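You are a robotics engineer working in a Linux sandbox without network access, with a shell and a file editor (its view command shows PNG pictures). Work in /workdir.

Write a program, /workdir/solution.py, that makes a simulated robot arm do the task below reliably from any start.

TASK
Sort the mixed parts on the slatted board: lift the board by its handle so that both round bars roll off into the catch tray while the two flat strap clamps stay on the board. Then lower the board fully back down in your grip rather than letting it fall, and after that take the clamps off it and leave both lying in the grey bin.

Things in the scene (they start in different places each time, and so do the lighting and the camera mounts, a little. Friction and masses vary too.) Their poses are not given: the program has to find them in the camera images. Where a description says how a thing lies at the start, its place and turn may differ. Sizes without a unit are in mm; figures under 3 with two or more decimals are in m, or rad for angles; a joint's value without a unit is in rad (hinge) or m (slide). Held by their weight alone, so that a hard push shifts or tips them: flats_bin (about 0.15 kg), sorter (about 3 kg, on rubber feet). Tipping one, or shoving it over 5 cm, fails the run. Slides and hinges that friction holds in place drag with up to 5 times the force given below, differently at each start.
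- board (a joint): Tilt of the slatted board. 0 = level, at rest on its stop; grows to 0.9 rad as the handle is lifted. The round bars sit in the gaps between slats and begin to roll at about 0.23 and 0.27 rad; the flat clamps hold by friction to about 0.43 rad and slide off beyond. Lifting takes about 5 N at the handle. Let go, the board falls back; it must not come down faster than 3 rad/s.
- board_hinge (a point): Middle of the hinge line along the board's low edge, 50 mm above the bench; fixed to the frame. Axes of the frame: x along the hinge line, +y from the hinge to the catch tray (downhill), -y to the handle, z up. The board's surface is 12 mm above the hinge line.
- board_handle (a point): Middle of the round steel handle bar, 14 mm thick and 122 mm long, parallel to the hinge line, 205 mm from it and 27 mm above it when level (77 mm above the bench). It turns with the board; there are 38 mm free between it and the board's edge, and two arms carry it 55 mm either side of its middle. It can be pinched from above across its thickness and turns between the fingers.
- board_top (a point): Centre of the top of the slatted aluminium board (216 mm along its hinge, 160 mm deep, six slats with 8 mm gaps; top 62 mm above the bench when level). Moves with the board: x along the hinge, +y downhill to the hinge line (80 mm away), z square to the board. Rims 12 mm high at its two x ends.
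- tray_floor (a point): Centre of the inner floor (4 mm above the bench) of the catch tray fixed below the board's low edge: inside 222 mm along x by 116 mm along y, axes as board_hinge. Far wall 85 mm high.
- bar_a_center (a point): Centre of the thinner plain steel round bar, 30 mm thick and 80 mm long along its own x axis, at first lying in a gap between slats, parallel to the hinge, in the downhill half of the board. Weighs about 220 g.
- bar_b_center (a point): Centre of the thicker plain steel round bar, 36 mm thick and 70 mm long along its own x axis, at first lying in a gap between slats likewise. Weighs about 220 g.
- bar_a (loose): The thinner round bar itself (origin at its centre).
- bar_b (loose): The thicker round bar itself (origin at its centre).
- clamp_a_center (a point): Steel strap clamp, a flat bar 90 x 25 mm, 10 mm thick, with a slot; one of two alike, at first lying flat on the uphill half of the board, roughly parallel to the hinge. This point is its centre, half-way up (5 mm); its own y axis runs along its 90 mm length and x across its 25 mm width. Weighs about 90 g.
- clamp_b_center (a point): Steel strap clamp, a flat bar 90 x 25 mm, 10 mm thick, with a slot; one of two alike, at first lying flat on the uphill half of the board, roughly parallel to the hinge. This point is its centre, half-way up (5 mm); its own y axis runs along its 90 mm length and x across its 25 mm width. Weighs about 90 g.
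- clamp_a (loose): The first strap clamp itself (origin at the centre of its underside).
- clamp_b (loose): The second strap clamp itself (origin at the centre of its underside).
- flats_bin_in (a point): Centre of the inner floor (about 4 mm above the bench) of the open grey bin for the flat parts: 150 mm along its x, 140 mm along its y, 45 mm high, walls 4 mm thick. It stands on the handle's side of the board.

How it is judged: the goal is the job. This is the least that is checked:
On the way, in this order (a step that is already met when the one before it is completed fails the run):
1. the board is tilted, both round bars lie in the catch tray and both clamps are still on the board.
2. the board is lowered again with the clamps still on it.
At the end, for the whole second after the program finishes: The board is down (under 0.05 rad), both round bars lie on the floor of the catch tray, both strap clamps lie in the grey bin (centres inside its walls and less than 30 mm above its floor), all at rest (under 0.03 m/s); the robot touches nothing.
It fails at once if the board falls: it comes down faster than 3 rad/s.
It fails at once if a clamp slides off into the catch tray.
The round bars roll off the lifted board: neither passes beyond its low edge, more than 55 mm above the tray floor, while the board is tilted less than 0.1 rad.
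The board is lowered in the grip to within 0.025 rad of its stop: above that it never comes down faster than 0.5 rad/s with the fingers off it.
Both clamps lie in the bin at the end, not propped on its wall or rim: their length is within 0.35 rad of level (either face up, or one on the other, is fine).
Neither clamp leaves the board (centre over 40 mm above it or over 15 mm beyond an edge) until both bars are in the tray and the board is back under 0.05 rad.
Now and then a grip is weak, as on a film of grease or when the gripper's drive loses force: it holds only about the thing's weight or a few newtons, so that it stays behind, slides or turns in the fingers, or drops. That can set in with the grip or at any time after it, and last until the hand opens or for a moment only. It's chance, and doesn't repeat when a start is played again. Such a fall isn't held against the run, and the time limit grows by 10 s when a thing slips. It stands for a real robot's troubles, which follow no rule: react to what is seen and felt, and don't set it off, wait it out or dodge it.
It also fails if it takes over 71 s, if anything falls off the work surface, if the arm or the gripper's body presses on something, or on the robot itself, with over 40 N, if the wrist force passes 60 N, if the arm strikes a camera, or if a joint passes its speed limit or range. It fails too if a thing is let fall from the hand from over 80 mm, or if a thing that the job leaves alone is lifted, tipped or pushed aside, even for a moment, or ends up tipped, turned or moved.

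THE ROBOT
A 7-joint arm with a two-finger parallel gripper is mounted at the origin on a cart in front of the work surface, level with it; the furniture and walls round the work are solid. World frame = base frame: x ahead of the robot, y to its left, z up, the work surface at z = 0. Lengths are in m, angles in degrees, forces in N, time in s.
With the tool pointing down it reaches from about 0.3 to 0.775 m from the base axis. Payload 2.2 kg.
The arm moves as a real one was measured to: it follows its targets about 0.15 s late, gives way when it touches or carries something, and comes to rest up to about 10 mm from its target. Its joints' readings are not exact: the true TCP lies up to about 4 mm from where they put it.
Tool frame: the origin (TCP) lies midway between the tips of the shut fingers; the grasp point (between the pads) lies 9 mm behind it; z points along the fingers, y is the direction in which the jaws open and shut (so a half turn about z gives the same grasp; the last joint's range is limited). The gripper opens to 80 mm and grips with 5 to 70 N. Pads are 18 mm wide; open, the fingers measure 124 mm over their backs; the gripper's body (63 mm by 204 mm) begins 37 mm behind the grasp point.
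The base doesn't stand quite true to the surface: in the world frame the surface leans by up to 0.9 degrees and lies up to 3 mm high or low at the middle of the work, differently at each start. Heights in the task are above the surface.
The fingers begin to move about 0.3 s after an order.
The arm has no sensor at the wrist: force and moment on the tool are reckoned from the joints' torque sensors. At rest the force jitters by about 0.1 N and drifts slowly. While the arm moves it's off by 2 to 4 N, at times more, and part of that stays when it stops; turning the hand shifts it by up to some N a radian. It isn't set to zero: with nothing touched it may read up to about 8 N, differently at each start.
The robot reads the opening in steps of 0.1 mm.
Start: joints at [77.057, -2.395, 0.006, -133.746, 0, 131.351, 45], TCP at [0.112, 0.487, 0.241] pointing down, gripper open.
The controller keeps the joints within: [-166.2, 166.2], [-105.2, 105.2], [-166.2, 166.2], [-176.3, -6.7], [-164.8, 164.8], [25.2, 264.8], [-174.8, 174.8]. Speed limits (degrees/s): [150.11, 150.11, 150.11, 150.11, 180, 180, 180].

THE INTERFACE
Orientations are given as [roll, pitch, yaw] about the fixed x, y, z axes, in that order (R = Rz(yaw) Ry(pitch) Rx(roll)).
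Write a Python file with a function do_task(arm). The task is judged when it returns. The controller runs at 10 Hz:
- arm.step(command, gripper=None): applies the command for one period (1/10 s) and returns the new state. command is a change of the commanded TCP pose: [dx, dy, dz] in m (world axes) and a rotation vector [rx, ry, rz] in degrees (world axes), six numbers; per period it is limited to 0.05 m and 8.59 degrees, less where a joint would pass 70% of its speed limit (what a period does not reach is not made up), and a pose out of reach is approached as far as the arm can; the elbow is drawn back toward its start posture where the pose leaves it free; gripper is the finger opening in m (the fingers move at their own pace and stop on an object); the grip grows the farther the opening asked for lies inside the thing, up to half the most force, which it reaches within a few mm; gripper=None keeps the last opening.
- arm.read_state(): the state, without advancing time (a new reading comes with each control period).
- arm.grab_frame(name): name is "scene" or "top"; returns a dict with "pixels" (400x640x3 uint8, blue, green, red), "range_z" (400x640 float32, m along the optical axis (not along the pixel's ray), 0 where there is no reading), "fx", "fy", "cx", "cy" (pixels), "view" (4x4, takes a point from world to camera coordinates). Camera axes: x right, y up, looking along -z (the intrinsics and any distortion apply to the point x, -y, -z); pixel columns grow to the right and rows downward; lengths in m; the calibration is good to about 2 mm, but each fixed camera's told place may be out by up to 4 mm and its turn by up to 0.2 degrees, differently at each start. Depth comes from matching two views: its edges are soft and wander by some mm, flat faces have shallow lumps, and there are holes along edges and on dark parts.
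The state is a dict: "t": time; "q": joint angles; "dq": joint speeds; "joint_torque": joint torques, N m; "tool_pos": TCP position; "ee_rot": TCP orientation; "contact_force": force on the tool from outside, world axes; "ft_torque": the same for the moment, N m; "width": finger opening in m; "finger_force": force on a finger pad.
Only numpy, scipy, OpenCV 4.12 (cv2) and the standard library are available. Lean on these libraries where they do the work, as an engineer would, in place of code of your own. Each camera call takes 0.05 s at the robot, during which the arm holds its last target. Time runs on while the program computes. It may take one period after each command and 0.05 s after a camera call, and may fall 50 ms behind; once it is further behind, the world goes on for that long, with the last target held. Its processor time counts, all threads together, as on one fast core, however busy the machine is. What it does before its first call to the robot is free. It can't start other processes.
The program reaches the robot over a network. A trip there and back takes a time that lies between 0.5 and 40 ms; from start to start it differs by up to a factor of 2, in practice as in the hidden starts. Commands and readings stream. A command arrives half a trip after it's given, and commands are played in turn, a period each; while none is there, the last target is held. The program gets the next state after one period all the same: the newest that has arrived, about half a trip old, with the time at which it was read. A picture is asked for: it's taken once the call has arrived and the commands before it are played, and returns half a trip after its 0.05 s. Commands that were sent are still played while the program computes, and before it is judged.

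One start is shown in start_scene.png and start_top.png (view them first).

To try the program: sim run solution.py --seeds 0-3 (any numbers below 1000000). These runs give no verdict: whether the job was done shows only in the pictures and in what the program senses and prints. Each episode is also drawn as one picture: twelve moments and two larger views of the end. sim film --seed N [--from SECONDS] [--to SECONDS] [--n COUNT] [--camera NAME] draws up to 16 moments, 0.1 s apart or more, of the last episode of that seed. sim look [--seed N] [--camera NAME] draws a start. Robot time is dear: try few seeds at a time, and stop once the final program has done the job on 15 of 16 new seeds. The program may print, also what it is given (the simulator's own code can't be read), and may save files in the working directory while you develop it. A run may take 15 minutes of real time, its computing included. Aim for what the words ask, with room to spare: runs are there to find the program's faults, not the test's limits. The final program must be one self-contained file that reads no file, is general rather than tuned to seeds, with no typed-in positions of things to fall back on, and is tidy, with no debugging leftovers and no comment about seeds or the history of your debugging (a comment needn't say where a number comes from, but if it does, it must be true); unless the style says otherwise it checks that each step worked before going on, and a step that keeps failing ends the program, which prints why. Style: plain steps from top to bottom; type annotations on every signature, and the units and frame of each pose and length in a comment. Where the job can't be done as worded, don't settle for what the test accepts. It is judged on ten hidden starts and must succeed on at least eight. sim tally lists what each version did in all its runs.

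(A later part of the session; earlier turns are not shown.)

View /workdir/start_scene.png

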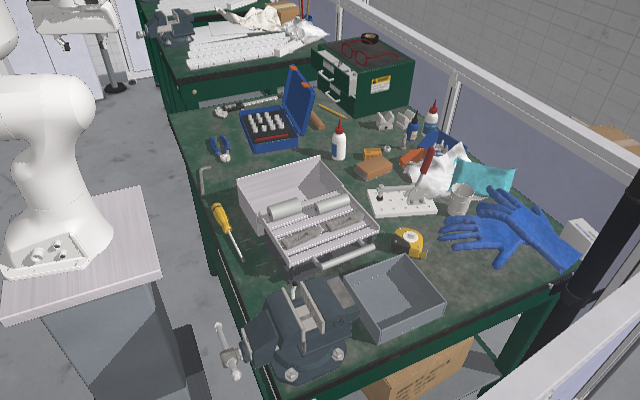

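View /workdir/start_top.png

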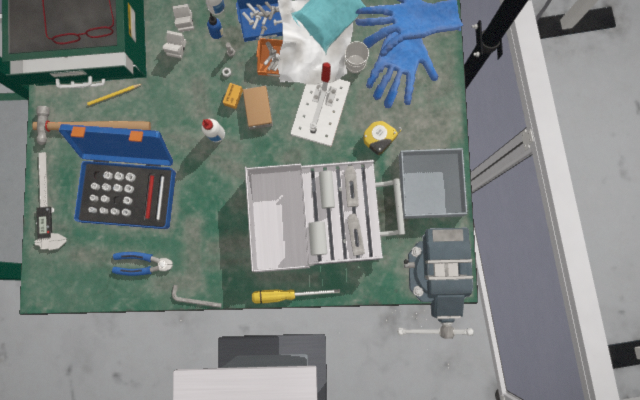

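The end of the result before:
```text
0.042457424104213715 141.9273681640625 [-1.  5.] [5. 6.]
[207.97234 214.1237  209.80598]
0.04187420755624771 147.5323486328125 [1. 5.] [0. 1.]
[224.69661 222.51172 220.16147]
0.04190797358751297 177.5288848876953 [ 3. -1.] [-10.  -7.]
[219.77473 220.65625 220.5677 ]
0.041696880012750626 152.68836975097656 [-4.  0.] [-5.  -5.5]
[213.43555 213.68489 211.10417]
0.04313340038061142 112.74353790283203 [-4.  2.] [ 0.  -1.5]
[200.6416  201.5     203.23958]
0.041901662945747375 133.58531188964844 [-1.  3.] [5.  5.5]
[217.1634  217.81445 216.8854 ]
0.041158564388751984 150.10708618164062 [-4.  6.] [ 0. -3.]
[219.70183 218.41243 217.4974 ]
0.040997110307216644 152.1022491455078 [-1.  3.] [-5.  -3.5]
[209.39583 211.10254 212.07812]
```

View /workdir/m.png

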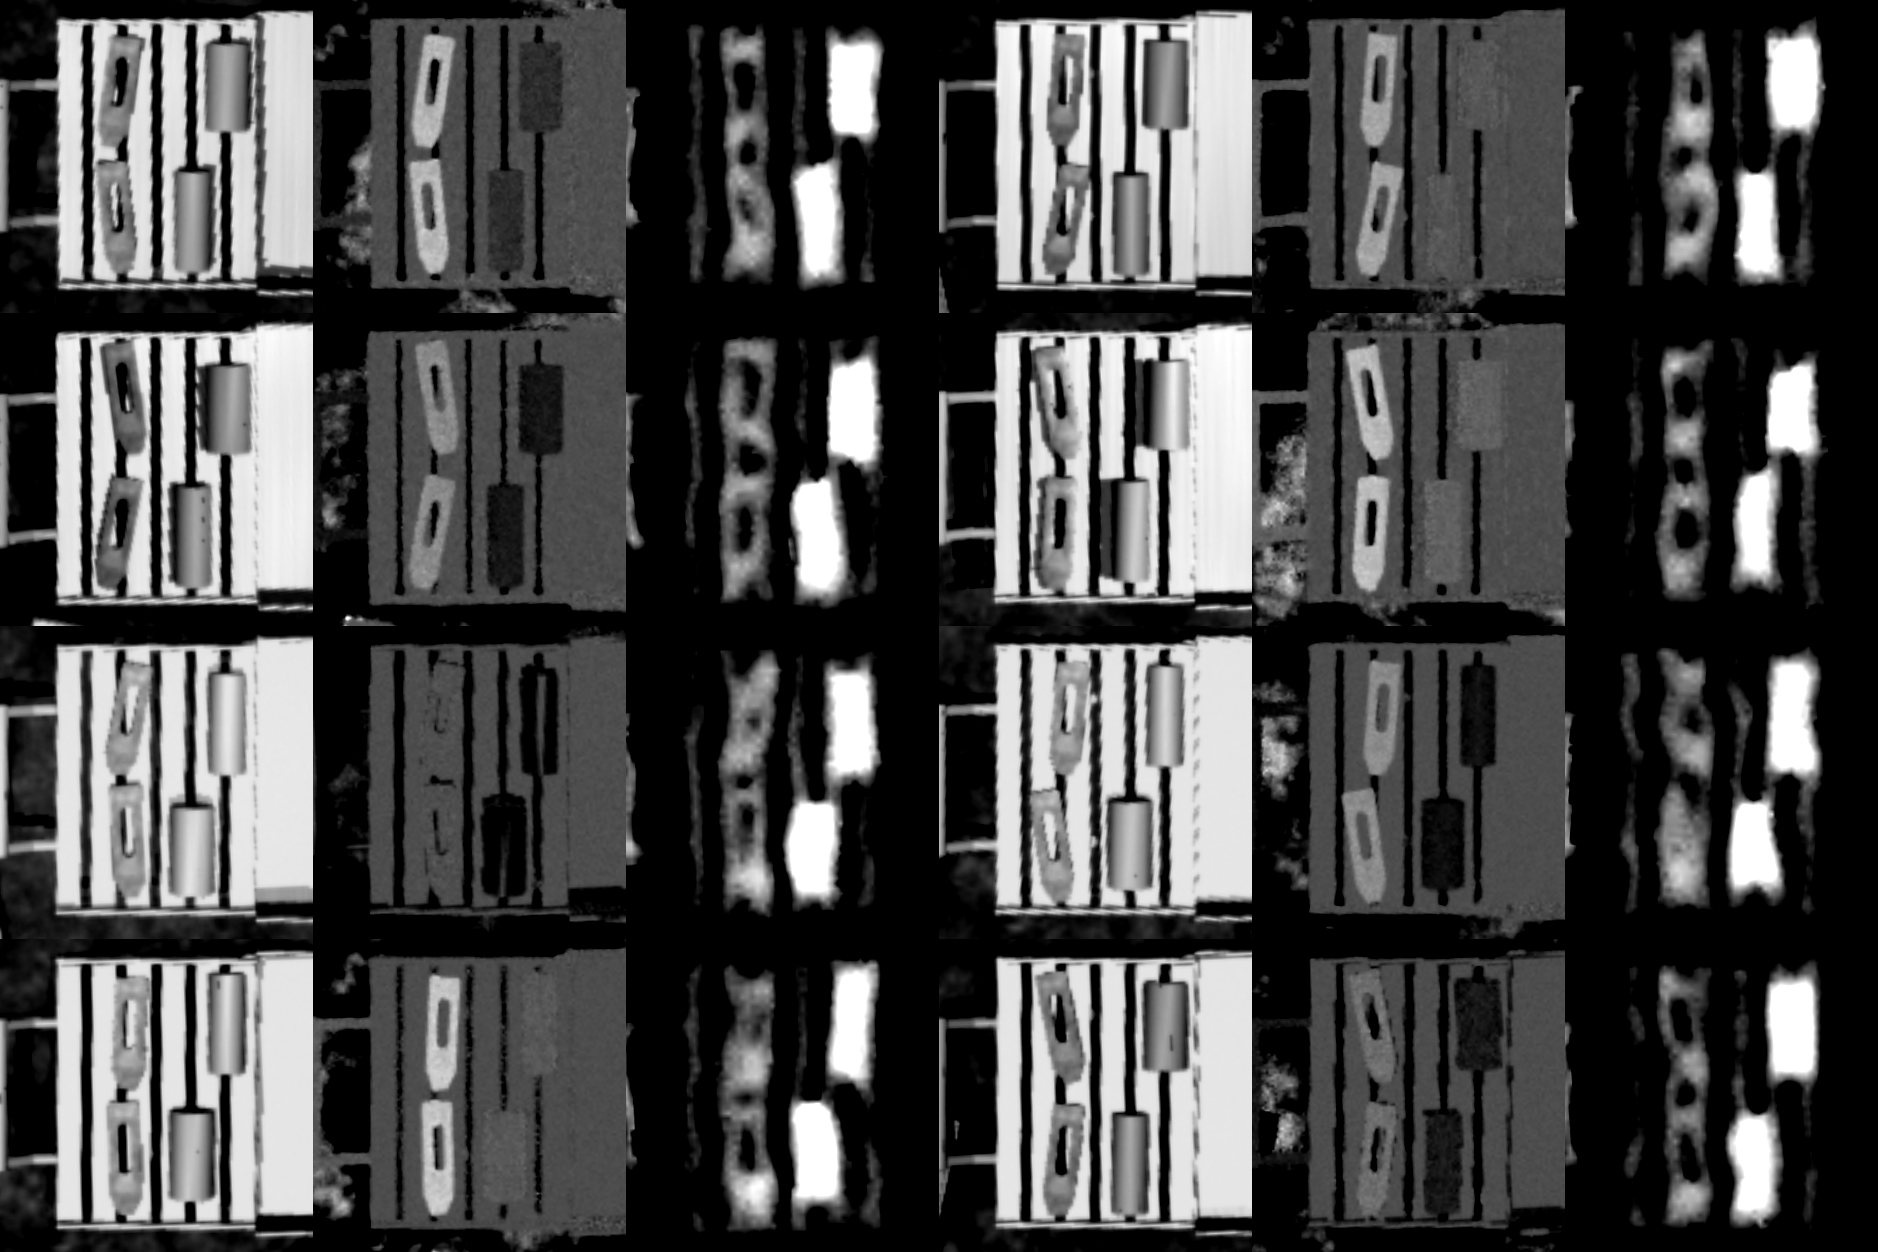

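```bash
cd /workdir; cat > solution.py <<'E'
"""Tip the round bars off the slatted board, lower it again, and put both clamps in the grey bin.

Lengths are in m, angles in rad and forces in N. "World" is the robot's base frame. A "height" is
measured up from the bench, which leans a little in the world frame.
"""

from dataclasses import dataclass
from typing import Any, Callable, Iterable, Optional

import cv2
import numpy as np
from scipy import ndimage
from scipy.spatial.transform import Rotation

Box = tuple[float, float, float, float]  # x from, x to, y from, y to; m, in a thing's own frame
Check = Optional[Callable[[], bool]]

# Sorter frame (m): origin under the middle of the hinge line, x along it, +y towards the tray.
BOARD: Box = (-0.108, 0.108, -0.160, 0.0)
GAPS: list[Box] = [(-0.105, 0.105, -0.028 * k, -0.028 * k + 0.008) for k in range(1, 6)]
TRAY: Box = (-0.111, 0.111, 0.004, 0.120)
HANDLE: Box = (-0.061, 0.061, -0.212, -0.198)
HANDLE_OUT, HANDLE_UP = 0.205, 0.027  # m, handle's axis from the hinge line, board level
HINGE_HEIGHT, BOARD_HEIGHT, HANDLE_TOP = 0.050, 0.062, 0.084  # m, heights
HANDLE_THICKNESS = 0.014  # m
TILTS = (0.32, 0.35, 0.38)  # rad; tried in turn, between the bars' rolling and the clamps' sliding

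# Bin frame and clamp frame (m): origin at the centre, x along the longer side.
BIN: Box = (-0.075, 0.075, -0.070, 0.070)
BIN_HEIGHT, BIN_FLOOR, BIN_WALL = 0.045, 0.004, 0.004  # m
CLAMP: Box = (-0.045, 0.045, -0.0125, 0.0125)
SLOT: Box = (-0.020, 0.020, -0.005, 0.005)
CLAMP_WIDTH, CLAMP_THICKNESS = 0.025, 0.010  # m

# Hand frame (m): origin at the fingertips, y along the jaws' travel.
BODY: Box = (-0.032, 0.032, -0.102, 0.102)
BODY_ABOVE_TIPS = 0.046  # m
OPEN_FOR_HANDLE, OPEN_FOR_CLAMP, OPEN_IN_BIN = 0.036, 0.048, 0.034  # m, finger openings

PERIOD = 0.1  # s, one control step
MAP_CELL = 0.004  # m
MAP_CENTRE, MAP_HALF = np.array([0.4, 0.0]), 0.7  # m, world xy: covers the arm's reach ahead
TRAVEL_HEIGHT = 0.16  # m, fingertips while the empty hand crosses the sorter
TRIES = 3


class Failure(Exception):
    """A step that could not be done; the message says why."""


# ---------------------------------------------------------------- geometry

@dataclass
class Pose:
    """Place and turn of a thing on the bench."""

    xy: np.ndarray  # m, world
    yaw: float  # rad, from the world's x axis to the thing's

    def to_world(self, local: Any) -> np.ndarray:
        """Points (m) in the thing's frame -> world xy (m)."""
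        c, s = np.cos(self.yaw), np.sin(self.yaw)
        return np.asarray(local) @ np.array([[c, s], [-s, c]]) + self.xy

    def to_local(self, world: np.ndarray) -> np.ndarray:
        """World xy (m) -> points (m) in the thing's frame."""
        c, s = np.cos(self.yaw), np.sin(self.yaw)
        return (world - self.xy) @ np.array([[c, -s], [s, c]])


def grid(centre: Any, half: float, cell: float) -> np.ndarray:
    """Square lattice of xy points (m, in the frame of `centre`), rows along x."""
    n = round(half / cell)
    return np.moveaxis(np.mgrid[-n:n + 1, -n:n + 1], 0, -1) * cell + centre


def inside(points: np.ndarray, box: Box, grow: float = 0.0) -> np.ndarray:
    """Which points (m, in the box's frame) lie in the box enlarged by `grow` (m)."""
    x, y = points[..., 0], points[..., 1]
    return (x > box[0] - grow) & (x < box[1] + grow) & (y > box[2] - grow) & (y < box[3] + grow)


def band(points: np.ndarray, box: Box, inner: float, outer: float) -> np.ndarray:
    """Which points (m, in the box's frame) lie from `inner` to `outer` (m) outside its outline."""
    return inside(points, box, outer) & ~inside(points, box, inner)


def jaw_yaw(yaw: float, near: float) -> float:
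    """Of the hand's equivalent turns, yaw + k pi, the one closest to `near` (rad, world)."""
    return near + (yaw - near + np.pi / 2) % np.pi - np.pi / 2


def handle_offset(tilt: float) -> np.ndarray:
    """The handle's axis from the hinge line, as sorter y and up (m), at a board tilt (rad)."""
    c, s = np.cos(tilt), np.sin(tilt)
    return np.array([HANDLE_UP * s - HANDLE_OUT * c, HANDLE_OUT * s + HANDLE_UP * c])


# ---------------------------------------------------------------- seeing

def fit_bench(points: np.ndarray) -> np.ndarray:
    """Bench plane z = a x + b y + c as (a, b, c), from points (m, world)."""
    points = points[(np.abs(points[:, 2]) < 0.03) & (points[:, 0] > 0.3)][::5]
    rows = np.c_[points[:, :2], np.ones(len(points))]
    plane = np.zeros(3)
    for tolerance in (0.015, 0.010, 0.006, 0.005, 0.004, 0.004):  # m
        near = np.abs(rows @ plane - points[:, 2]) < tolerance
        plane = np.linalg.lstsq(rows[near], points[near, 2], rcond=None)[0]
    return plane


def sample_map(heights: np.ndarray, xy: np.ndarray) -> np.ndarray:
    """Values of a height map (m) at a lattice of world xy (m)."""
    index = ((xy - MAP_CENTRE + MAP_HALF) / MAP_CELL).astype(np.float32)
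    return cv2.remap(heights, index[..., 1], index[..., 0], cv2.INTER_LINEAR)


class View:
    """A few averaged frames of the top camera, with a height map of the bench."""

    def __init__(self, arm: Any, count: int, plane: Optional[np.ndarray] = None) -> None:
        frames = [arm.grab_frame("top") for _ in range(count)]
        self.camera = camera = frames[0]
        self.pixels = np.mean([f["pixels"] for f in frames], axis=0, dtype=np.float32)

        ranges = np.array([f["range_z"] for f in frames])  # m, along the optical axis
        readings = (ranges > 0).sum(axis=0)
        v, u = np.nonzero(readings)
        z = ranges.sum(axis=0)[v, u] / readings[v, u]
        rays = np.c_[(u - camera["cx"]) / camera["fx"], (camera["cy"] - v) / camera["fy"], -np.ones(len(z))]
        points = (rays * z[:, None] - camera["view"][:3, 3]) @ camera["view"][:3, :3]  # m, world
        self.plane = fit_bench(points) if plane is None else plane

        size = 2 * round(MAP_HALF / MAP_CELL) + 1
        index = np.round((points[:, :2] - MAP_CENTRE + MAP_HALF) / MAP_CELL).astype(int)
        on_map = ((index >= 0) & (index < size)).all(axis=1)
        heights = np.full((size, size), -np.inf, np.float32)
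        above = (points[:, 2] - self.bench_z(points[:, :2])).astype(np.float32)
        np.maximum.at(heights, tuple(index[on_map].T), above[on_map])
        nearest = ndimage.distance_transform_edt(np.isinf(heights), return_distances=False, return_indices=True)
        self.heights = np.maximum(heights[tuple(nearest)], -0.01)  # m, holes filled from beside them

    def bench_z(self, xy: np.ndarray) -> np.ndarray:
        """World z (m) of the bench at world xy (m)."""
        return xy @ self.plane[:2] + self.plane[2]

    def height(self, xy: np.ndarray) -> np.ndarray:
        """Height (m) of what is seen at a lattice of world xy (m)."""
        return sample_map(self.heights, xy)

    def colour(self, xy: np.ndarray, height: float) -> np.ndarray:
        """The picture, projected on a lattice of world xy (m) at one height (m)."""
        camera = self.camera
        p = np.dstack([xy, self.bench_z(xy) + height]) @ camera["view"][:3, :3].T + camera["view"][:3, 3]
        u = camera["cx"] - camera["fx"] * p[..., 0] / p[..., 2]
        v = camera["cy"] + camera["fy"] * p[..., 1] / p[..., 2]
        return cv2.remap(self.pixels, u.astype(np.float32), v.astype(np.float32), cv2.INTER_LINEAR)


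def contrast(high: np.ndarray, low: np.ndarray) -> np.ndarray:
    """Template that scores the mean over one mask minus the mean over another."""
    return (high / high.sum() - low / low.sum()).astype(np.float32)


def best_match(image: np.ndarray, xy: np.ndarray, template: np.ndarray, yaws: Iterable[float]) -> tuple[float, Pose]:
    """Best score and pose of the template's centre in an image on the lattice xy (m, world)."""
    n = len(template) // 2
    found = []
    for yaw in yaws:
        turned = cv2.warpAffine(template, cv2.getRotationMatrix2D((n, n), np.degrees(yaw), 1), template.shape)
        _, score, _, (j, i) = cv2.minMaxLoc(cv2.matchTemplate(image.astype(np.float32), turned, cv2.TM_CCORR))
        found.append((score, Pose(xy[i + n, j + n], float(yaw))))
    return max(found, key=lambda match: match[0])


def refine_sorter(view: View, guess: Pose) -> Pose:
    """Sorter pose from the dark gaps and the outline of the level board."""
    middle = np.array([0.0, -0.08])  # m, sorter frame
    xy = grid(guess.to_world(middle), 0.165, 0.001)
    t = grid(middle, 0.15, 0.001)
    gaps = np.any([inside(t, gap) for gap in GAPS], axis=0)
    clear_of_tray = t[..., 1] < -0.01
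    template = contrast(inside(t, BOARD) & ~gaps, gaps) + contrast(
        band(t, BOARD, -0.005, 0.0) & clear_of_tray, band(t, BOARD, 0.002, 0.007) & clear_of_tray)
    brightness = view.colour(xy, BOARD_HEIGHT).min(axis=-1)
    _, pose = best_match(brightness, xy, template, guess.yaw + np.radians(np.arange(-6, 6.1, 0.5)))
    return Pose(pose.to_world(-middle), pose.yaw)


def find_sorter(view: View) -> Pose:
    """Sorter pose, from the raised board and the hollow tray beside it."""
    xy = grid(MAP_CENTRE, MAP_HALF, 0.006)
    t = grid([0.0, 0.0], 0.23, 0.006)  # m, sorter frame
    raised = inside(t, BOARD) | inside(t, HANDLE) | band(t, TRAY, -0.004, 0.008)
    low = inside(t, TRAY, -0.015) | band(t, BOARD, 0.006, 0.025) & (t[..., 1] < 0)
    heights = np.minimum(view.height(xy), BOARD_HEIGHT)
    score, pose = best_match(heights, xy, contrast(raised, low), np.radians(np.arange(-180, 180, 5)))
    if score < 0.03:
        raise Failure("the sorter is not in view")
    return refine_sorter(view, pose)


def find_bin(view: View, sorter: Pose) -> Pose:
    """Bin pose: a ring of walls on the handle's side of the board, refined on its bright rim."""
    xy = grid(sorter.to_world([0.0, -0.3]), 0.33, MAP_CELL)
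    heights = np.minimum(view.height(xy), 0.025)
    local = sorter.to_local(xy)
    heights[inside(local, BOARD, 0.01) | inside(local, HANDLE, 0.005)] = 0.01
    t = grid([0.0, 0.0], 0.13, MAP_CELL)  # m, bin frame
    template = contrast(band(t, BIN, -0.008, 0.004), inside(t, BIN, -0.016) | band(t, BIN, 0.010, 0.020))
    score, pose = best_match(heights, xy, template, np.radians(np.arange(-90, 90, 3)))
    if score < 0.006:
        raise Failure("the grey bin is not in view")

    xy = grid(pose.xy, 0.125, 0.001)
    t = grid([0.0, 0.0], 0.115, 0.001)
    ridges = cv2.morphologyEx(view.colour(xy, BIN_HEIGHT).min(axis=-1), cv2.MORPH_TOPHAT, np.ones((9, 9)))
    template = contrast(band(t, BIN, -BIN_WALL, 0.0), band(t, BIN, -0.008, -BIN_WALL) | band(t, BIN, 0.0, 0.004))
    yaws = np.add.outer([pose.yaw, pose.yaw + np.pi / 2], np.radians(np.arange(-4, 4.1))).ravel()
    return best_match(np.minimum(ridges, 30), xy, template, yaws)[1]


def match_clamps(evidence: np.ndarray, xy: np.ndarray, least: float) -> list[Pose]:
    """Up to two clamp outlines in an evidence image (0..1) on a 2 mm lattice xy (m, world)."""
    t = grid([0.0, 0.0], 0.056, 0.002)  # m, clamp frame
    template = contrast(inside(t, CLAMP) & ~inside(t, SLOT), band(t, CLAMP, 0.001, 0.007))
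    clamps = []
    for _ in range(2):
        score, pose = best_match(evidence, xy, template, np.radians(np.arange(-90, 90, 3)))
        print("clamp score", round(score, 2), pose)  # DEV
        if score < least:
            break
        clamps.append(pose)
        evidence = np.where(inside(pose.to_local(xy), CLAMP, 0.002), 0, evidence)
    return clamps


def clamps_on_board(view: View, sorter: Pose) -> list[Pose]:
    """Clamps on the level board: darker than the slats round them, lighter than the gaps."""
    xy = grid(sorter.to_world([0.0, -0.08]), 0.18, 0.002)
    local = sorter.to_local(xy)
    brightness = view.colour(xy, BOARD_HEIGHT + CLAMP_THICKNESS).mean(axis=-1)
    slats = cv2.morphologyEx(brightness, cv2.MORPH_CLOSE, np.ones((23, 23)))  # follows shadows
    ratio = brightness / np.maximum(slats, 1)
    grey = (ratio > 0.6) & (ratio < 0.95) & inside(local, BOARD)
    raised = np.abs(view.height(xy) - BOARD_HEIGHT - CLAMP_THICKNESS) < 0.011
    return match_clamps((grey & raised).astype(np.float32), xy, 0.35)


def bars_in_tray(view: View, sorter: Pose) -> int:
    """How many round bars are seen on the tray's floor, by the length they cover along it."""
    local = grid([0.0, 0.06], 0.11, 0.002)  # m, sorter frame
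    heights = view.height(sorter.to_world(local))
    bar = (heights > 0.020) & (heights < 0.050) & inside(local, TRAY, -0.008)
    bar = cv2.morphologyEx(bar.astype(np.uint8), cv2.MORPH_OPEN, np.ones((15, 7)))
    length = bar.any(axis=1).sum() * 0.002  # m; the bars are 70 and 80 mm long
    print("bar length", length)  # DEV
    return int(length > 0.04) + int(length > 0.11)


# ---------------------------------------------------------------- planning

class Obstacles:
    """Height map of what the hand must stay clear of, with the thin parts that depth misses."""

    def __init__(self, view: View, sorter: Pose, flats_bin: Pose) -> None:
        self.xy = grid(MAP_CENTRE, MAP_HALF, MAP_CELL)  # m, world
        self.heights = cv2.medianBlur(view.heights, 3)  # m
        in_bin = inside(flats_bin.to_local(self.xy), BIN, -0.001) & (self.heights < BIN_HEIGHT)
        self.heights[in_bin] = BIN_FLOOR
        self.raise_to(band(flats_bin.to_local(self.xy), BIN, -BIN_WALL, 0.001), BIN_HEIGHT)
        self.raise_to(inside(sorter.to_local(self.xy), HANDLE, 0.001), HANDLE_TOP)

    def raise_to(self, cells: np.ndarray, height: float) -> None:
        """Mark map cells as at least this height (m)."""
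        self.heights[cells] = np.maximum(self.heights[cells], height)

    def highest_under(self, frame: Pose, half: float, box: Box, margin: float) -> np.ndarray:
        """Greatest height (m) under a centred box plus margin (m), for each place of the hand.

        The places are grid([0, 0], half, MAP_CELL) in `frame`, with the hand turned like `frame`.
        """
        reach = np.ceil((np.array([box[1], box[3]]) + margin) / MAP_CELL - 0.5).astype(int)
        pad = int(reach.max())
        heights = sample_map(self.heights, frame.to_world(grid([0.0, 0.0], half + pad * MAP_CELL, MAP_CELL)))
        return cv2.dilate(heights, np.ones(2 * reach + 1))[pad:-pad, pad:-pad]

    def lowest_for_body(self, frame: Pose, half: float) -> np.ndarray:
        """Lowest fingertip height (m) that keeps the gripper's body clear; places as above."""
        return self.highest_under(frame, half, BODY, 0.010) - BODY_ABOVE_TIPS + 0.005


def plan_grip(obstacles: Obstacles, thing: Pose, half: float, tip_height: float, name: str) -> Pose:
    """Hand pose across a bar, as near its middle (within `half`, m) as the gripper's body allows."""
    lowest = obstacles.lowest_for_body(thing, half)
    n = len(lowest) // 2
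    shifts = (np.flatnonzero(lowest[:, n] <= tip_height) - n) * MAP_CELL  # m, along the bar
    if len(shifts) == 0:
        raise Failure(f"there is no room for the hand at {name}")
    return Pose(thing.to_world([min(shifts, key=abs), 0.0]), jaw_yaw(thing.yaw, 0.0))


def plan_release(obstacles: Obstacles, flats_bin: Pose, yaw_now: float) -> tuple[Pose, float]:
    """Hand pose and fingertip height (m) that set a clamp down lowest, well inside the bin."""
    half = 0.04  # m
    local = grid([0.0, 0.0], half, MAP_CELL)  # m, from the bin's centre, in the hand's axes
    tips: Box = (-0.010, 0.010, -OPEN_IN_BIN / 2 - 0.010, OPEN_IN_BIN / 2 + 0.010)
    fingers: Box = (-0.012, 0.012, -OPEN_IN_BIN / 2 - 0.022, OPEN_IN_BIN / 2 + 0.022)
    options = []
    for turn in np.radians(np.arange(0, 180, 10)):
        frame = Pose(flats_bin.xy, jaw_yaw(flats_bin.yaw + turn, yaw_now))
        lowest = np.max([
            obstacles.lowest_for_body(frame, half),
            obstacles.highest_under(frame, half, CLAMP, 0.010) + 0.004,
            obstacles.highest_under(frame, half, tips, 0.0) + 0.004,
            obstacles.highest_under(frame, half, fingers, 0.008) - 0.015,
        ], axis=0)
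        # Off the middle by a little, so that there is room for the other clamp.
        off_spot = np.hypot(local[..., 0], np.abs(local[..., 1]) - 0.020)
        cost = lowest + 0.1 * off_spot + 0.002 * abs(frame.yaw - yaw_now)
        best = np.unravel_index(cost.argmin(), cost.shape)
        options.append((cost[best], Pose(frame.to_world(local[best]), frame.yaw), float(lowest[best])))
    _, pose, height = min(options, key=lambda option: option[0])
    if height > BIN_HEIGHT - 0.005:
        raise Failure("there is no room for the hand in the bin")
    return pose, height


# ---------------------------------------------------------------- moving

class Hand:
    """Moves the downward-pointing gripper along timed paths."""

    def __init__(self, arm: Any, plane: np.ndarray) -> None:
        self.arm = arm
        self.state = arm.read_state()
        self.plane = plane.copy()  # the bench as the arm feels it: z = a x + b y + c (m, world)
        self.goal = self.position.copy()  # m, world: where the fingertips are meant to be
        self.yaw = float(np.radians(self.state["ee_rot"][2]))  # rad, world: the turn meant

    @property
    def position(self) -> np.ndarray:
        """Measured place of the fingertips (m, world)."""
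        return np.asarray(self.state["tool_pos"])

    def point(self, xy: np.ndarray, height: float) -> np.ndarray:
        """World point (m) at a height (m) over world xy (m)."""
        return np.append(xy, xy @ self.plane[:2] + self.plane[2] + height)

    def holds(self, thickness: float) -> bool:
        """Whether the fingers press on something of this thickness (m)."""
        return abs(self.state["width"] - thickness) < 0.004 and self.state["finger_force"] > 0.5

    def step(self, shift: Any = (0, 0, 0), turn: Any = (0, 0, 0), opening: Optional[float] = None) -> None:
        """One period: shift (m, world), rotation vector (rad, world), finger opening (m)."""
        self.state = self.arm.step(np.r_[shift, np.degrees(turn)], gripper=opening)

    def follow(self, path: Callable[[float], np.ndarray], seconds: float, yaw: Optional[float] = None,
               opening: Optional[float] = None, stop: Check = None) -> bool:
        """Run along path(0..1) (m, world), turning to yaw (rad); False if `stop` ended it early."""
        first_yaw, last_yaw = self.yaw, self.yaw if yaw is None else yaw
        for phase in np.linspace(0, np.pi, max(2, int(np.ceil(seconds / PERIOD))) + 1)[1:]:
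            share = (1 - np.cos(phase)) / 2
            goal, goal_yaw = path(share), first_yaw + share * (last_yaw - first_yaw)
            self.step(goal - self.goal, (0, 0, goal_yaw - self.yaw), opening)
            self.goal, self.yaw = goal, goal_yaw
            if stop and stop():
                return False
        return True

    def move(self, target: np.ndarray, speed: float, yaw: Optional[float] = None,
             opening: Optional[float] = None, stop: Check = None) -> bool:
        """Straight line to target (m, world) at a mean speed (m/s)."""
        start = self.goal.copy()
        turning = 0.0 if yaw is None else abs(yaw - self.yaw) / 0.85  # s
        seconds = max(float(np.linalg.norm(target - start)) / speed, turning, 0.4)
        return self.follow(lambda s: start + s * (target - start), seconds, yaw, opening, stop)

    def swing(self, target: np.ndarray, yaw: float, opening: Optional[float] = None) -> None:
        """Arc round the robot's base to target (m, world), for the long ways."""
        a, b = (np.array([np.hypot(p[0], p[1]), np.arctan2(p[1], p[0]), p[2]]) for p in (self.goal, target))

        def path(share: float) -> np.ndarray:
            radius, bearing, z = a + share * (b - a)
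            return np.array([radius * np.cos(bearing), radius * np.sin(bearing), z])

        length = np.linalg.norm((b - a) * [1, max(a[0], b[0]), 1])  # m
        self.follow(path, max(length / 0.30, abs(yaw - self.yaw) / 0.85, 0.4), yaw, opening)

    def wait(self, seconds: float, opening: Optional[float] = None) -> None:
        """Hold still, optionally setting the finger opening (m)."""
        for _ in range(round(seconds / PERIOD)):
            self.step(opening=opening)

    def settle(self, tolerance: float = 0.0012) -> None:
        """Trim the command until the measured pose is within tolerance (m) of the one meant."""
        self.wait(0.2)
        meant = Rotation.from_euler("xyz", [np.pi, 0, self.yaw])
        for _ in range(12):
            error = self.goal - self.position
            turn = (meant * Rotation.from_euler("xyz", self.state["ee_rot"], degrees=True).inv()).as_rotvec()
            if np.linalg.norm(error) < tolerance and np.linalg.norm(turn) < 0.015:
                return
            self.step(0.35 * error, 0.3 * turn)

    def press_check(self, force: float) -> Callable[[], bool]:
        """A test for the hand being pushed up by `force` (N) more than it is now."""
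        rest = self.state["contact_force"][2]
        return lambda: self.state["contact_force"][2] - rest > force

    def close(self, thickness: float) -> bool:
        """Shut the fingers; True if they grip something of this thickness (m)."""
        self.wait(0.4, opening=0.0)
        for _ in range(12):
            width = self.state["width"]
            self.step()
            if abs(self.state["width"] - width) < 0.0003 and self.state["finger_force"] > 0.5:
                break
        self.wait(0.1)
        return self.holds(thickness)

    def rise(self, height: float) -> None:
        """Straight up to a fingertip height (m)."""
        self.move(self.point(self.goal[:2], height), 0.15)


# ---------------------------------------------------------------- steps of the job

def look(hand: Hand, sorter: Pose, plane: np.ndarray) -> View:
    """Take the hand out of the top camera's way, beyond the tray, and look."""
    hand.rise(TRAVEL_HEIGHT)
    beyond = sorter.to_world([0.0, 0.2])  # m, world
    hand.swing(hand.point(beyond * 0.42 / np.linalg.norm(beyond), 0.26), 0.0)
    hand.wait(0.2)
    return View(hand.arm, 3, plane)


def feel_handle_height(hand: Hand, grip: Pose) -> None:
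    """Touch the handle's top with shut fingers, and correct the hand's idea of the bench by it."""
    hand.move(hand.point(grip.xy, HANDLE_TOP + 0.016), 0.12)
    hand.settle()
    pressed = hand.press_check(5.0)
    for _ in range(36):
        hand.goal[2] -= 0.001
        hand.step((0, 0, -0.001))
        if pressed():
            hand.plane[2] += hand.position[2] - hand.point(grip.xy, HANDLE_TOP)[2]
            hand.move(hand.point(grip.xy, HANDLE_TOP + 0.008), 0.05)
            return
    raise Failure("the handle was not felt where it was seen")


def tip_board(hand: Hand, sorter: Pose, grip: Pose, plane: np.ndarray) -> bool:
    """From just above the handle: grip it, tip the bars off, lower the board and let go.

    False if the handle was missed or slipped.
    """
    hand.wait(0.6, opening=OPEN_FOR_HANDLE)
    hand.move(hand.point(grip.xy, HINGE_HEIGHT + HANDLE_UP - 0.011), 0.05)
    hand.settle()
    if not hand.close(HANDLE_THICKNESS):
        return False

    level_goal, level_z = hand.goal.copy(), hand.position[2]  # m, world
    downhill = sorter.to_world([0.0, 1.0]) - sorter.xy
    tilt_now = 0.0  # rad, as commanded

    def on_arc(tilt: float) -> np.ndarray:
        along, up = handle_offset(tilt) - handle_offset(0.0)
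        return level_goal + np.append(along * downhill, up)

    def measured_tilt() -> float:
        up = hand.position[2] - level_z + HANDLE_UP
        return float(np.arcsin(up / np.hypot(HANDLE_OUT, HANDLE_UP)) - np.arctan2(HANDLE_UP, HANDLE_OUT))

    def turn_to(tilt: float, rate: float) -> bool:
        nonlocal tilt_now
        first, tilt_now = tilt_now, tilt
        held = hand.follow(lambda s: on_arc(first + s * (tilt - first)), abs(tilt - first) / rate,
                           stop=lambda: not hand.holds(HANDLE_THICKNESS))
        hand.wait(0.3)
        print("tilt", hand.state["t"], tilt_now, measured_tilt())  # DEV
        return held and hand.holds(HANDLE_THICKNESS)

    # Lift no farther than the bars need; each stage also makes up for the arm's sag.
    if not turn_to(0.27, 0.16):
        return False
    for tilt in TILTS:
        if not turn_to(tilt_now + tilt - measured_tilt(), 0.08):
            return False
        hand.wait(0.8)
        if bars_in_tray(View(hand.arm, 2, plane), sorter) == 2:
            break

    # Lower quickly to near the stop, then gently until the board rests on it.
    if not turn_to(0.06, 0.16):
        return False
    pressed = hand.press_check(8.0)
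    while measured_tilt() > 0.002 and tilt_now > -0.06 and not pressed():
        tilt_now -= 0.006
        hand.step(on_arc(tilt_now) - hand.goal)
        hand.goal = on_arc(tilt_now)
    hand.wait(0.2)
    print("down", hand.state["t"], tilt_now, measured_tilt())  # DEV
    return hand.holds(HANDLE_THICKNESS)


def move_clamp(hand: Hand, clamp: Pose, rest: float, obstacles: Obstacles, flats_bin: Pose) -> bool:
    """Take a clamp that lies at height `rest` (m) to the bin; False if it was missed or slipped."""
    tip_height = rest + 0.002  # m
    grip = plan_grip(obstacles, clamp, 0.02, tip_height, "a clamp")
    release, release_height = plan_release(obstacles, flats_bin, grip.yaw)
    print("release", flats_bin.to_local(release.xy), np.degrees(release.yaw), release_height)  # DEV

    def slipped() -> bool:
        return not hand.holds(CLAMP_WIDTH)

    hand.swing(hand.point(grip.xy, 0.13), grip.yaw, OPEN_FOR_CLAMP)
    hand.move(hand.point(grip.xy, rest + 0.02), 0.12)
    hand.settle(0.002)
    hand.move(hand.point(grip.xy, tip_height), 0.04, stop=hand.press_check(8.0))
    hand.settle()
    if not hand.close(CLAMP_WIDTH):
        return False

    carry_height = 0.105  # m
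    if not (hand.move(hand.point(grip.xy, carry_height), 0.07, stop=slipped)
            and hand.move(hand.point(release.xy, carry_height), 0.16, release.yaw, stop=slipped)):
        return False
    hand.settle(0.003)
    if not hand.move(hand.point(release.xy, release_height + 0.012), 0.10, stop=slipped):
        return False
    hand.settle(0.002)
    hand.move(hand.point(release.xy, release_height), 0.03, stop=hand.press_check(5.0))
    hand.wait(0.2)
    hand.wait(0.6, opening=OPEN_IN_BIN)
    hand.rise(0.13)
    obstacles.raise_to(inside(release.to_local(obstacles.xy), CLAMP), BIN_FLOOR + CLAMP_THICKNESS)
    return True


def sort_parts(arm: Any) -> None:
    """The whole job, step by step."""
    # 1. Find the sorter and the bin.
    first = View(arm, 4)
    sorter = find_sorter(first)
    flats_bin = find_bin(first, sorter)
    obstacles = Obstacles(first, sorter, flats_bin)
    hand = Hand(arm, first.plane)
    print(sorter, flats_bin, first.plane)  # DEV

    handle = Pose(sorter.to_world([0.0, -HANDLE_OUT]), sorter.yaw)
    grip = plan_grip(obstacles, handle, 0.032, HINGE_HEIGHT + HANDLE_UP - 0.011, "the handle")
    hand.swing(hand.point(grip.xy, 0.22), grip.yaw, 0.0)
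    feel_handle_height(hand, grip)
    print("dz", hand.plane - first.plane)  # DEV
    print(tip_board(hand, sorter, grip, first.plane))
    hand.wait(0.6, opening=OPEN_FOR_HANDLE)
    view = look(hand, sorter, first.plane)
    bars_in_tray(view, sorter)
    for clamp in clamps_on_board(view, sorter):
        print(move_clamp(hand, clamp, BOARD_HEIGHT, obstacles, flats_bin))
    view = look(hand, sorter, first.plane)


def do_task(arm: Any) -> None:
    """Entry point."""
    cv2.setNumThreads(1)
    try:
        sort_parts(arm)
    except Failure as failure:
        print(f"Stopped: {failure}.")
E
cat > wrap.txt <<'E'

_do=do_task
class _W:
    def __init__(s,a): s.a=a;s.log=[];s.fr=[]
    def read_state(s): return s.a.read_state()
    def step(s,c,gripper=None):
        st=s.a.step(c,gripper=gripper);s.log.append((np.array(c),gripper,st));return st
    def grab_frame(s,n):
        f=s.a.grab_frame(n);s.fr.append((len(s.log),n,f));return f
def do_task(arm):
    import pickle
    w=_W(arm)
    try:_do(w)
    finally:
        k='%08d'%(int(abs(w.fr[0][2]['view'][0,3])*1e8)%10**8);print('log',k,'t',arm.read_state()['t'])
        pickle.dump((w.log,w.fr),open(f'data/r{k}.pkl','wb'))
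E
cat > t1.py <<'E'
from solution import *
import pickle,time
class A:
    def __init__(s,fs):s.fs=fs;s.i=-1
    def grab_frame(s,n):s.i+=1;return s.fs[s.i%len(s.fs)]
def outline(im,t,b,c=(0,0,255),w=.0005): im[band(t,b,-w,w)]=c
if __name__=='__main__':
  out=[]
  for i in range(8):
    d=pickle.load(open(f'data/g{i}.pkl','rb'));t0=time.process_time();V=View(A(d['top']),3);t1=time.process_time();S=find_sorter(V);B=find_bin(V,S);O=Obstacles(V,S,B);t2=time.process_time()
    C=clamps_on_board(V,S);t3=time.process_time()
    xy=B.to_world(grid([0,0],.095,.0004));i2=V.colour(xy,.045).astype('u1');outline(i2,B.to_local(xy),BIN)
    for k in range(2):
        r,h=plan_release(O,B,0);O.raise_to(inside(r.to_local(O.xy),CLAMP),.014);print(h,np.degrees(r.yaw));outline(i2,r.to_local(xy),CLAMP,(0,255,0))
    print(S.to_local(plan_grip(O,Pose(S.to_world([0,-.205]),S.yaw),.032,.066,'h').xy),t1-t0,t2-t1,t3-t2)
    xy=S.to_world(grid([0,-.06],.19,.0008));im=V.colour(xy,.072).astype('u1')
    for b in [BOARD,HANDLE]:outline(im,S.to_local(xy),b)
    for c in C:outline(im,c.to_local(xy),CLAMP,(255,0,0))
    out.append(np.hstack([im,i2[:len(im)]]))
  cv2.imwrite('m.png',np.vstack([np.hstack(out[i:i+2]) for i in range(0,8,2)]))
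E
python3 t1.py
```

View /workdir/m.png

```text
clamp score 0.81 Pose(xy=array([ 0.53397246, -0.16169558]), yaw=0.15707963267948966)
clamp score 0.62 Pose(xy=array([ 0.43597246, -0.17369558]), yaw=0.0)
0.008000001311302185 6.000000000000034
0.018000001087784767 -4.000000000000005
[-8.75683783e-19 -2.05000000e-01] 0.14930023999999997 0.4368653 0.028475550000000016
clamp score 0.73 Pose(xy=array([ 0.549, -0.185]), yaw=-0.15707963267948966)
clamp score 0.72 Pose(xy=array([ 0.449, -0.187]), yaw=-0.05235987755982989)
0.008000001311302185 -6.000000000000034
0.018000001087784767 -6.000000000000034
[-8.04588592e-18 -2.05000000e-01] 0.11091933999999992 0.43194131999999996 0.02906531999999995
clamp score 0.62 Pose(xy=array([ 0.57610815, -0.12978462]), yaw=-0.2617993877991494)
clamp score 0.61 Pose(xy=array([ 0.47010815, -0.11378462]), yaw=0.0)
0.008000001311302185 4.000000000000005
0.018000001087784767 4.000000000000005
[-3.31502065e-17 -2.05000000e-01] 0.10103625000000038 0.43931538000000003 0.02871106999999995
clamp score 0.62 Pose(xy=array([ 0.42002754, -0.13169558]), yaw=0.0)
clamp score 0.52 Pose(xy=array([ 0.52402754, -0.14369558]), yaw=-0.15707963267948966)
0.008000001311302185 4.000000000000005
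0.018000001087784767 4.000000000000005
[-4.67017807e-18 -2.05000000e-01] 0.12639184000000014 0.43970381999999963 0.028248360000000083
clamp score 0.76 Pose(xy=array([ 0.45 , -0.144]), yaw=-0.20943951023931956)
clamp score 0.69 Pose(xy=array([ 0.548, -0.148]), yaw=0.05235987755982989)
0.008000001311302185 -11.000000000000028
0.018000001087784767 -11.000000000000028
[ 4.82394265e-18 -2.05000000e-01] 0.11274059000000003 0.43046023 0.026885609999999893
clamp score 0.73 Pose(xy=array([ 0.55697246, -0.22669558]), yaw=0.20943951023931956)
clamp score 0.61 Pose(xy=array([ 0.45297246, -0.22669558]), yaw=0.05235987755982989)
0.008000001311302185 -30.000000000000018
0.0182499997317791 -30.000000000000018
[-4.81807191e-17 -2.05000000e-01] 0.1050135800000005 0.44632819 0.027263559999999742
clamp score 0.78 Pose(xy=array([ 0.459, -0.192]), yaw=-0.10471975511965978)
clamp score 0.75 Pose(xy=array([ 0.555, -0.2  ]), yaw=0.0)
0.008000001311302185 5.999999999999996
0.018000001087784767 -3.9999999999999547
[ 1.90970886e-17 -2.05000000e-01] 0.11136268000000005 0.43818385999999965 0.027212280000000533
clamp score 0.61 Pose(xy=array([ 0.42102754, -0.23069558]), yaw=0.10471975511965978)
clamp score 0.61 Pose(xy=array([ 0.52702754, -0.23469558]), yaw=-0.10471975511965978)
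0.008000001311302185 -15.999999999999996
0.018000001087784767 -26.00000000000001
[ 0.024 -0.205] 0.11802724999999992 0.4369846260000001 0.027149360000000122
```

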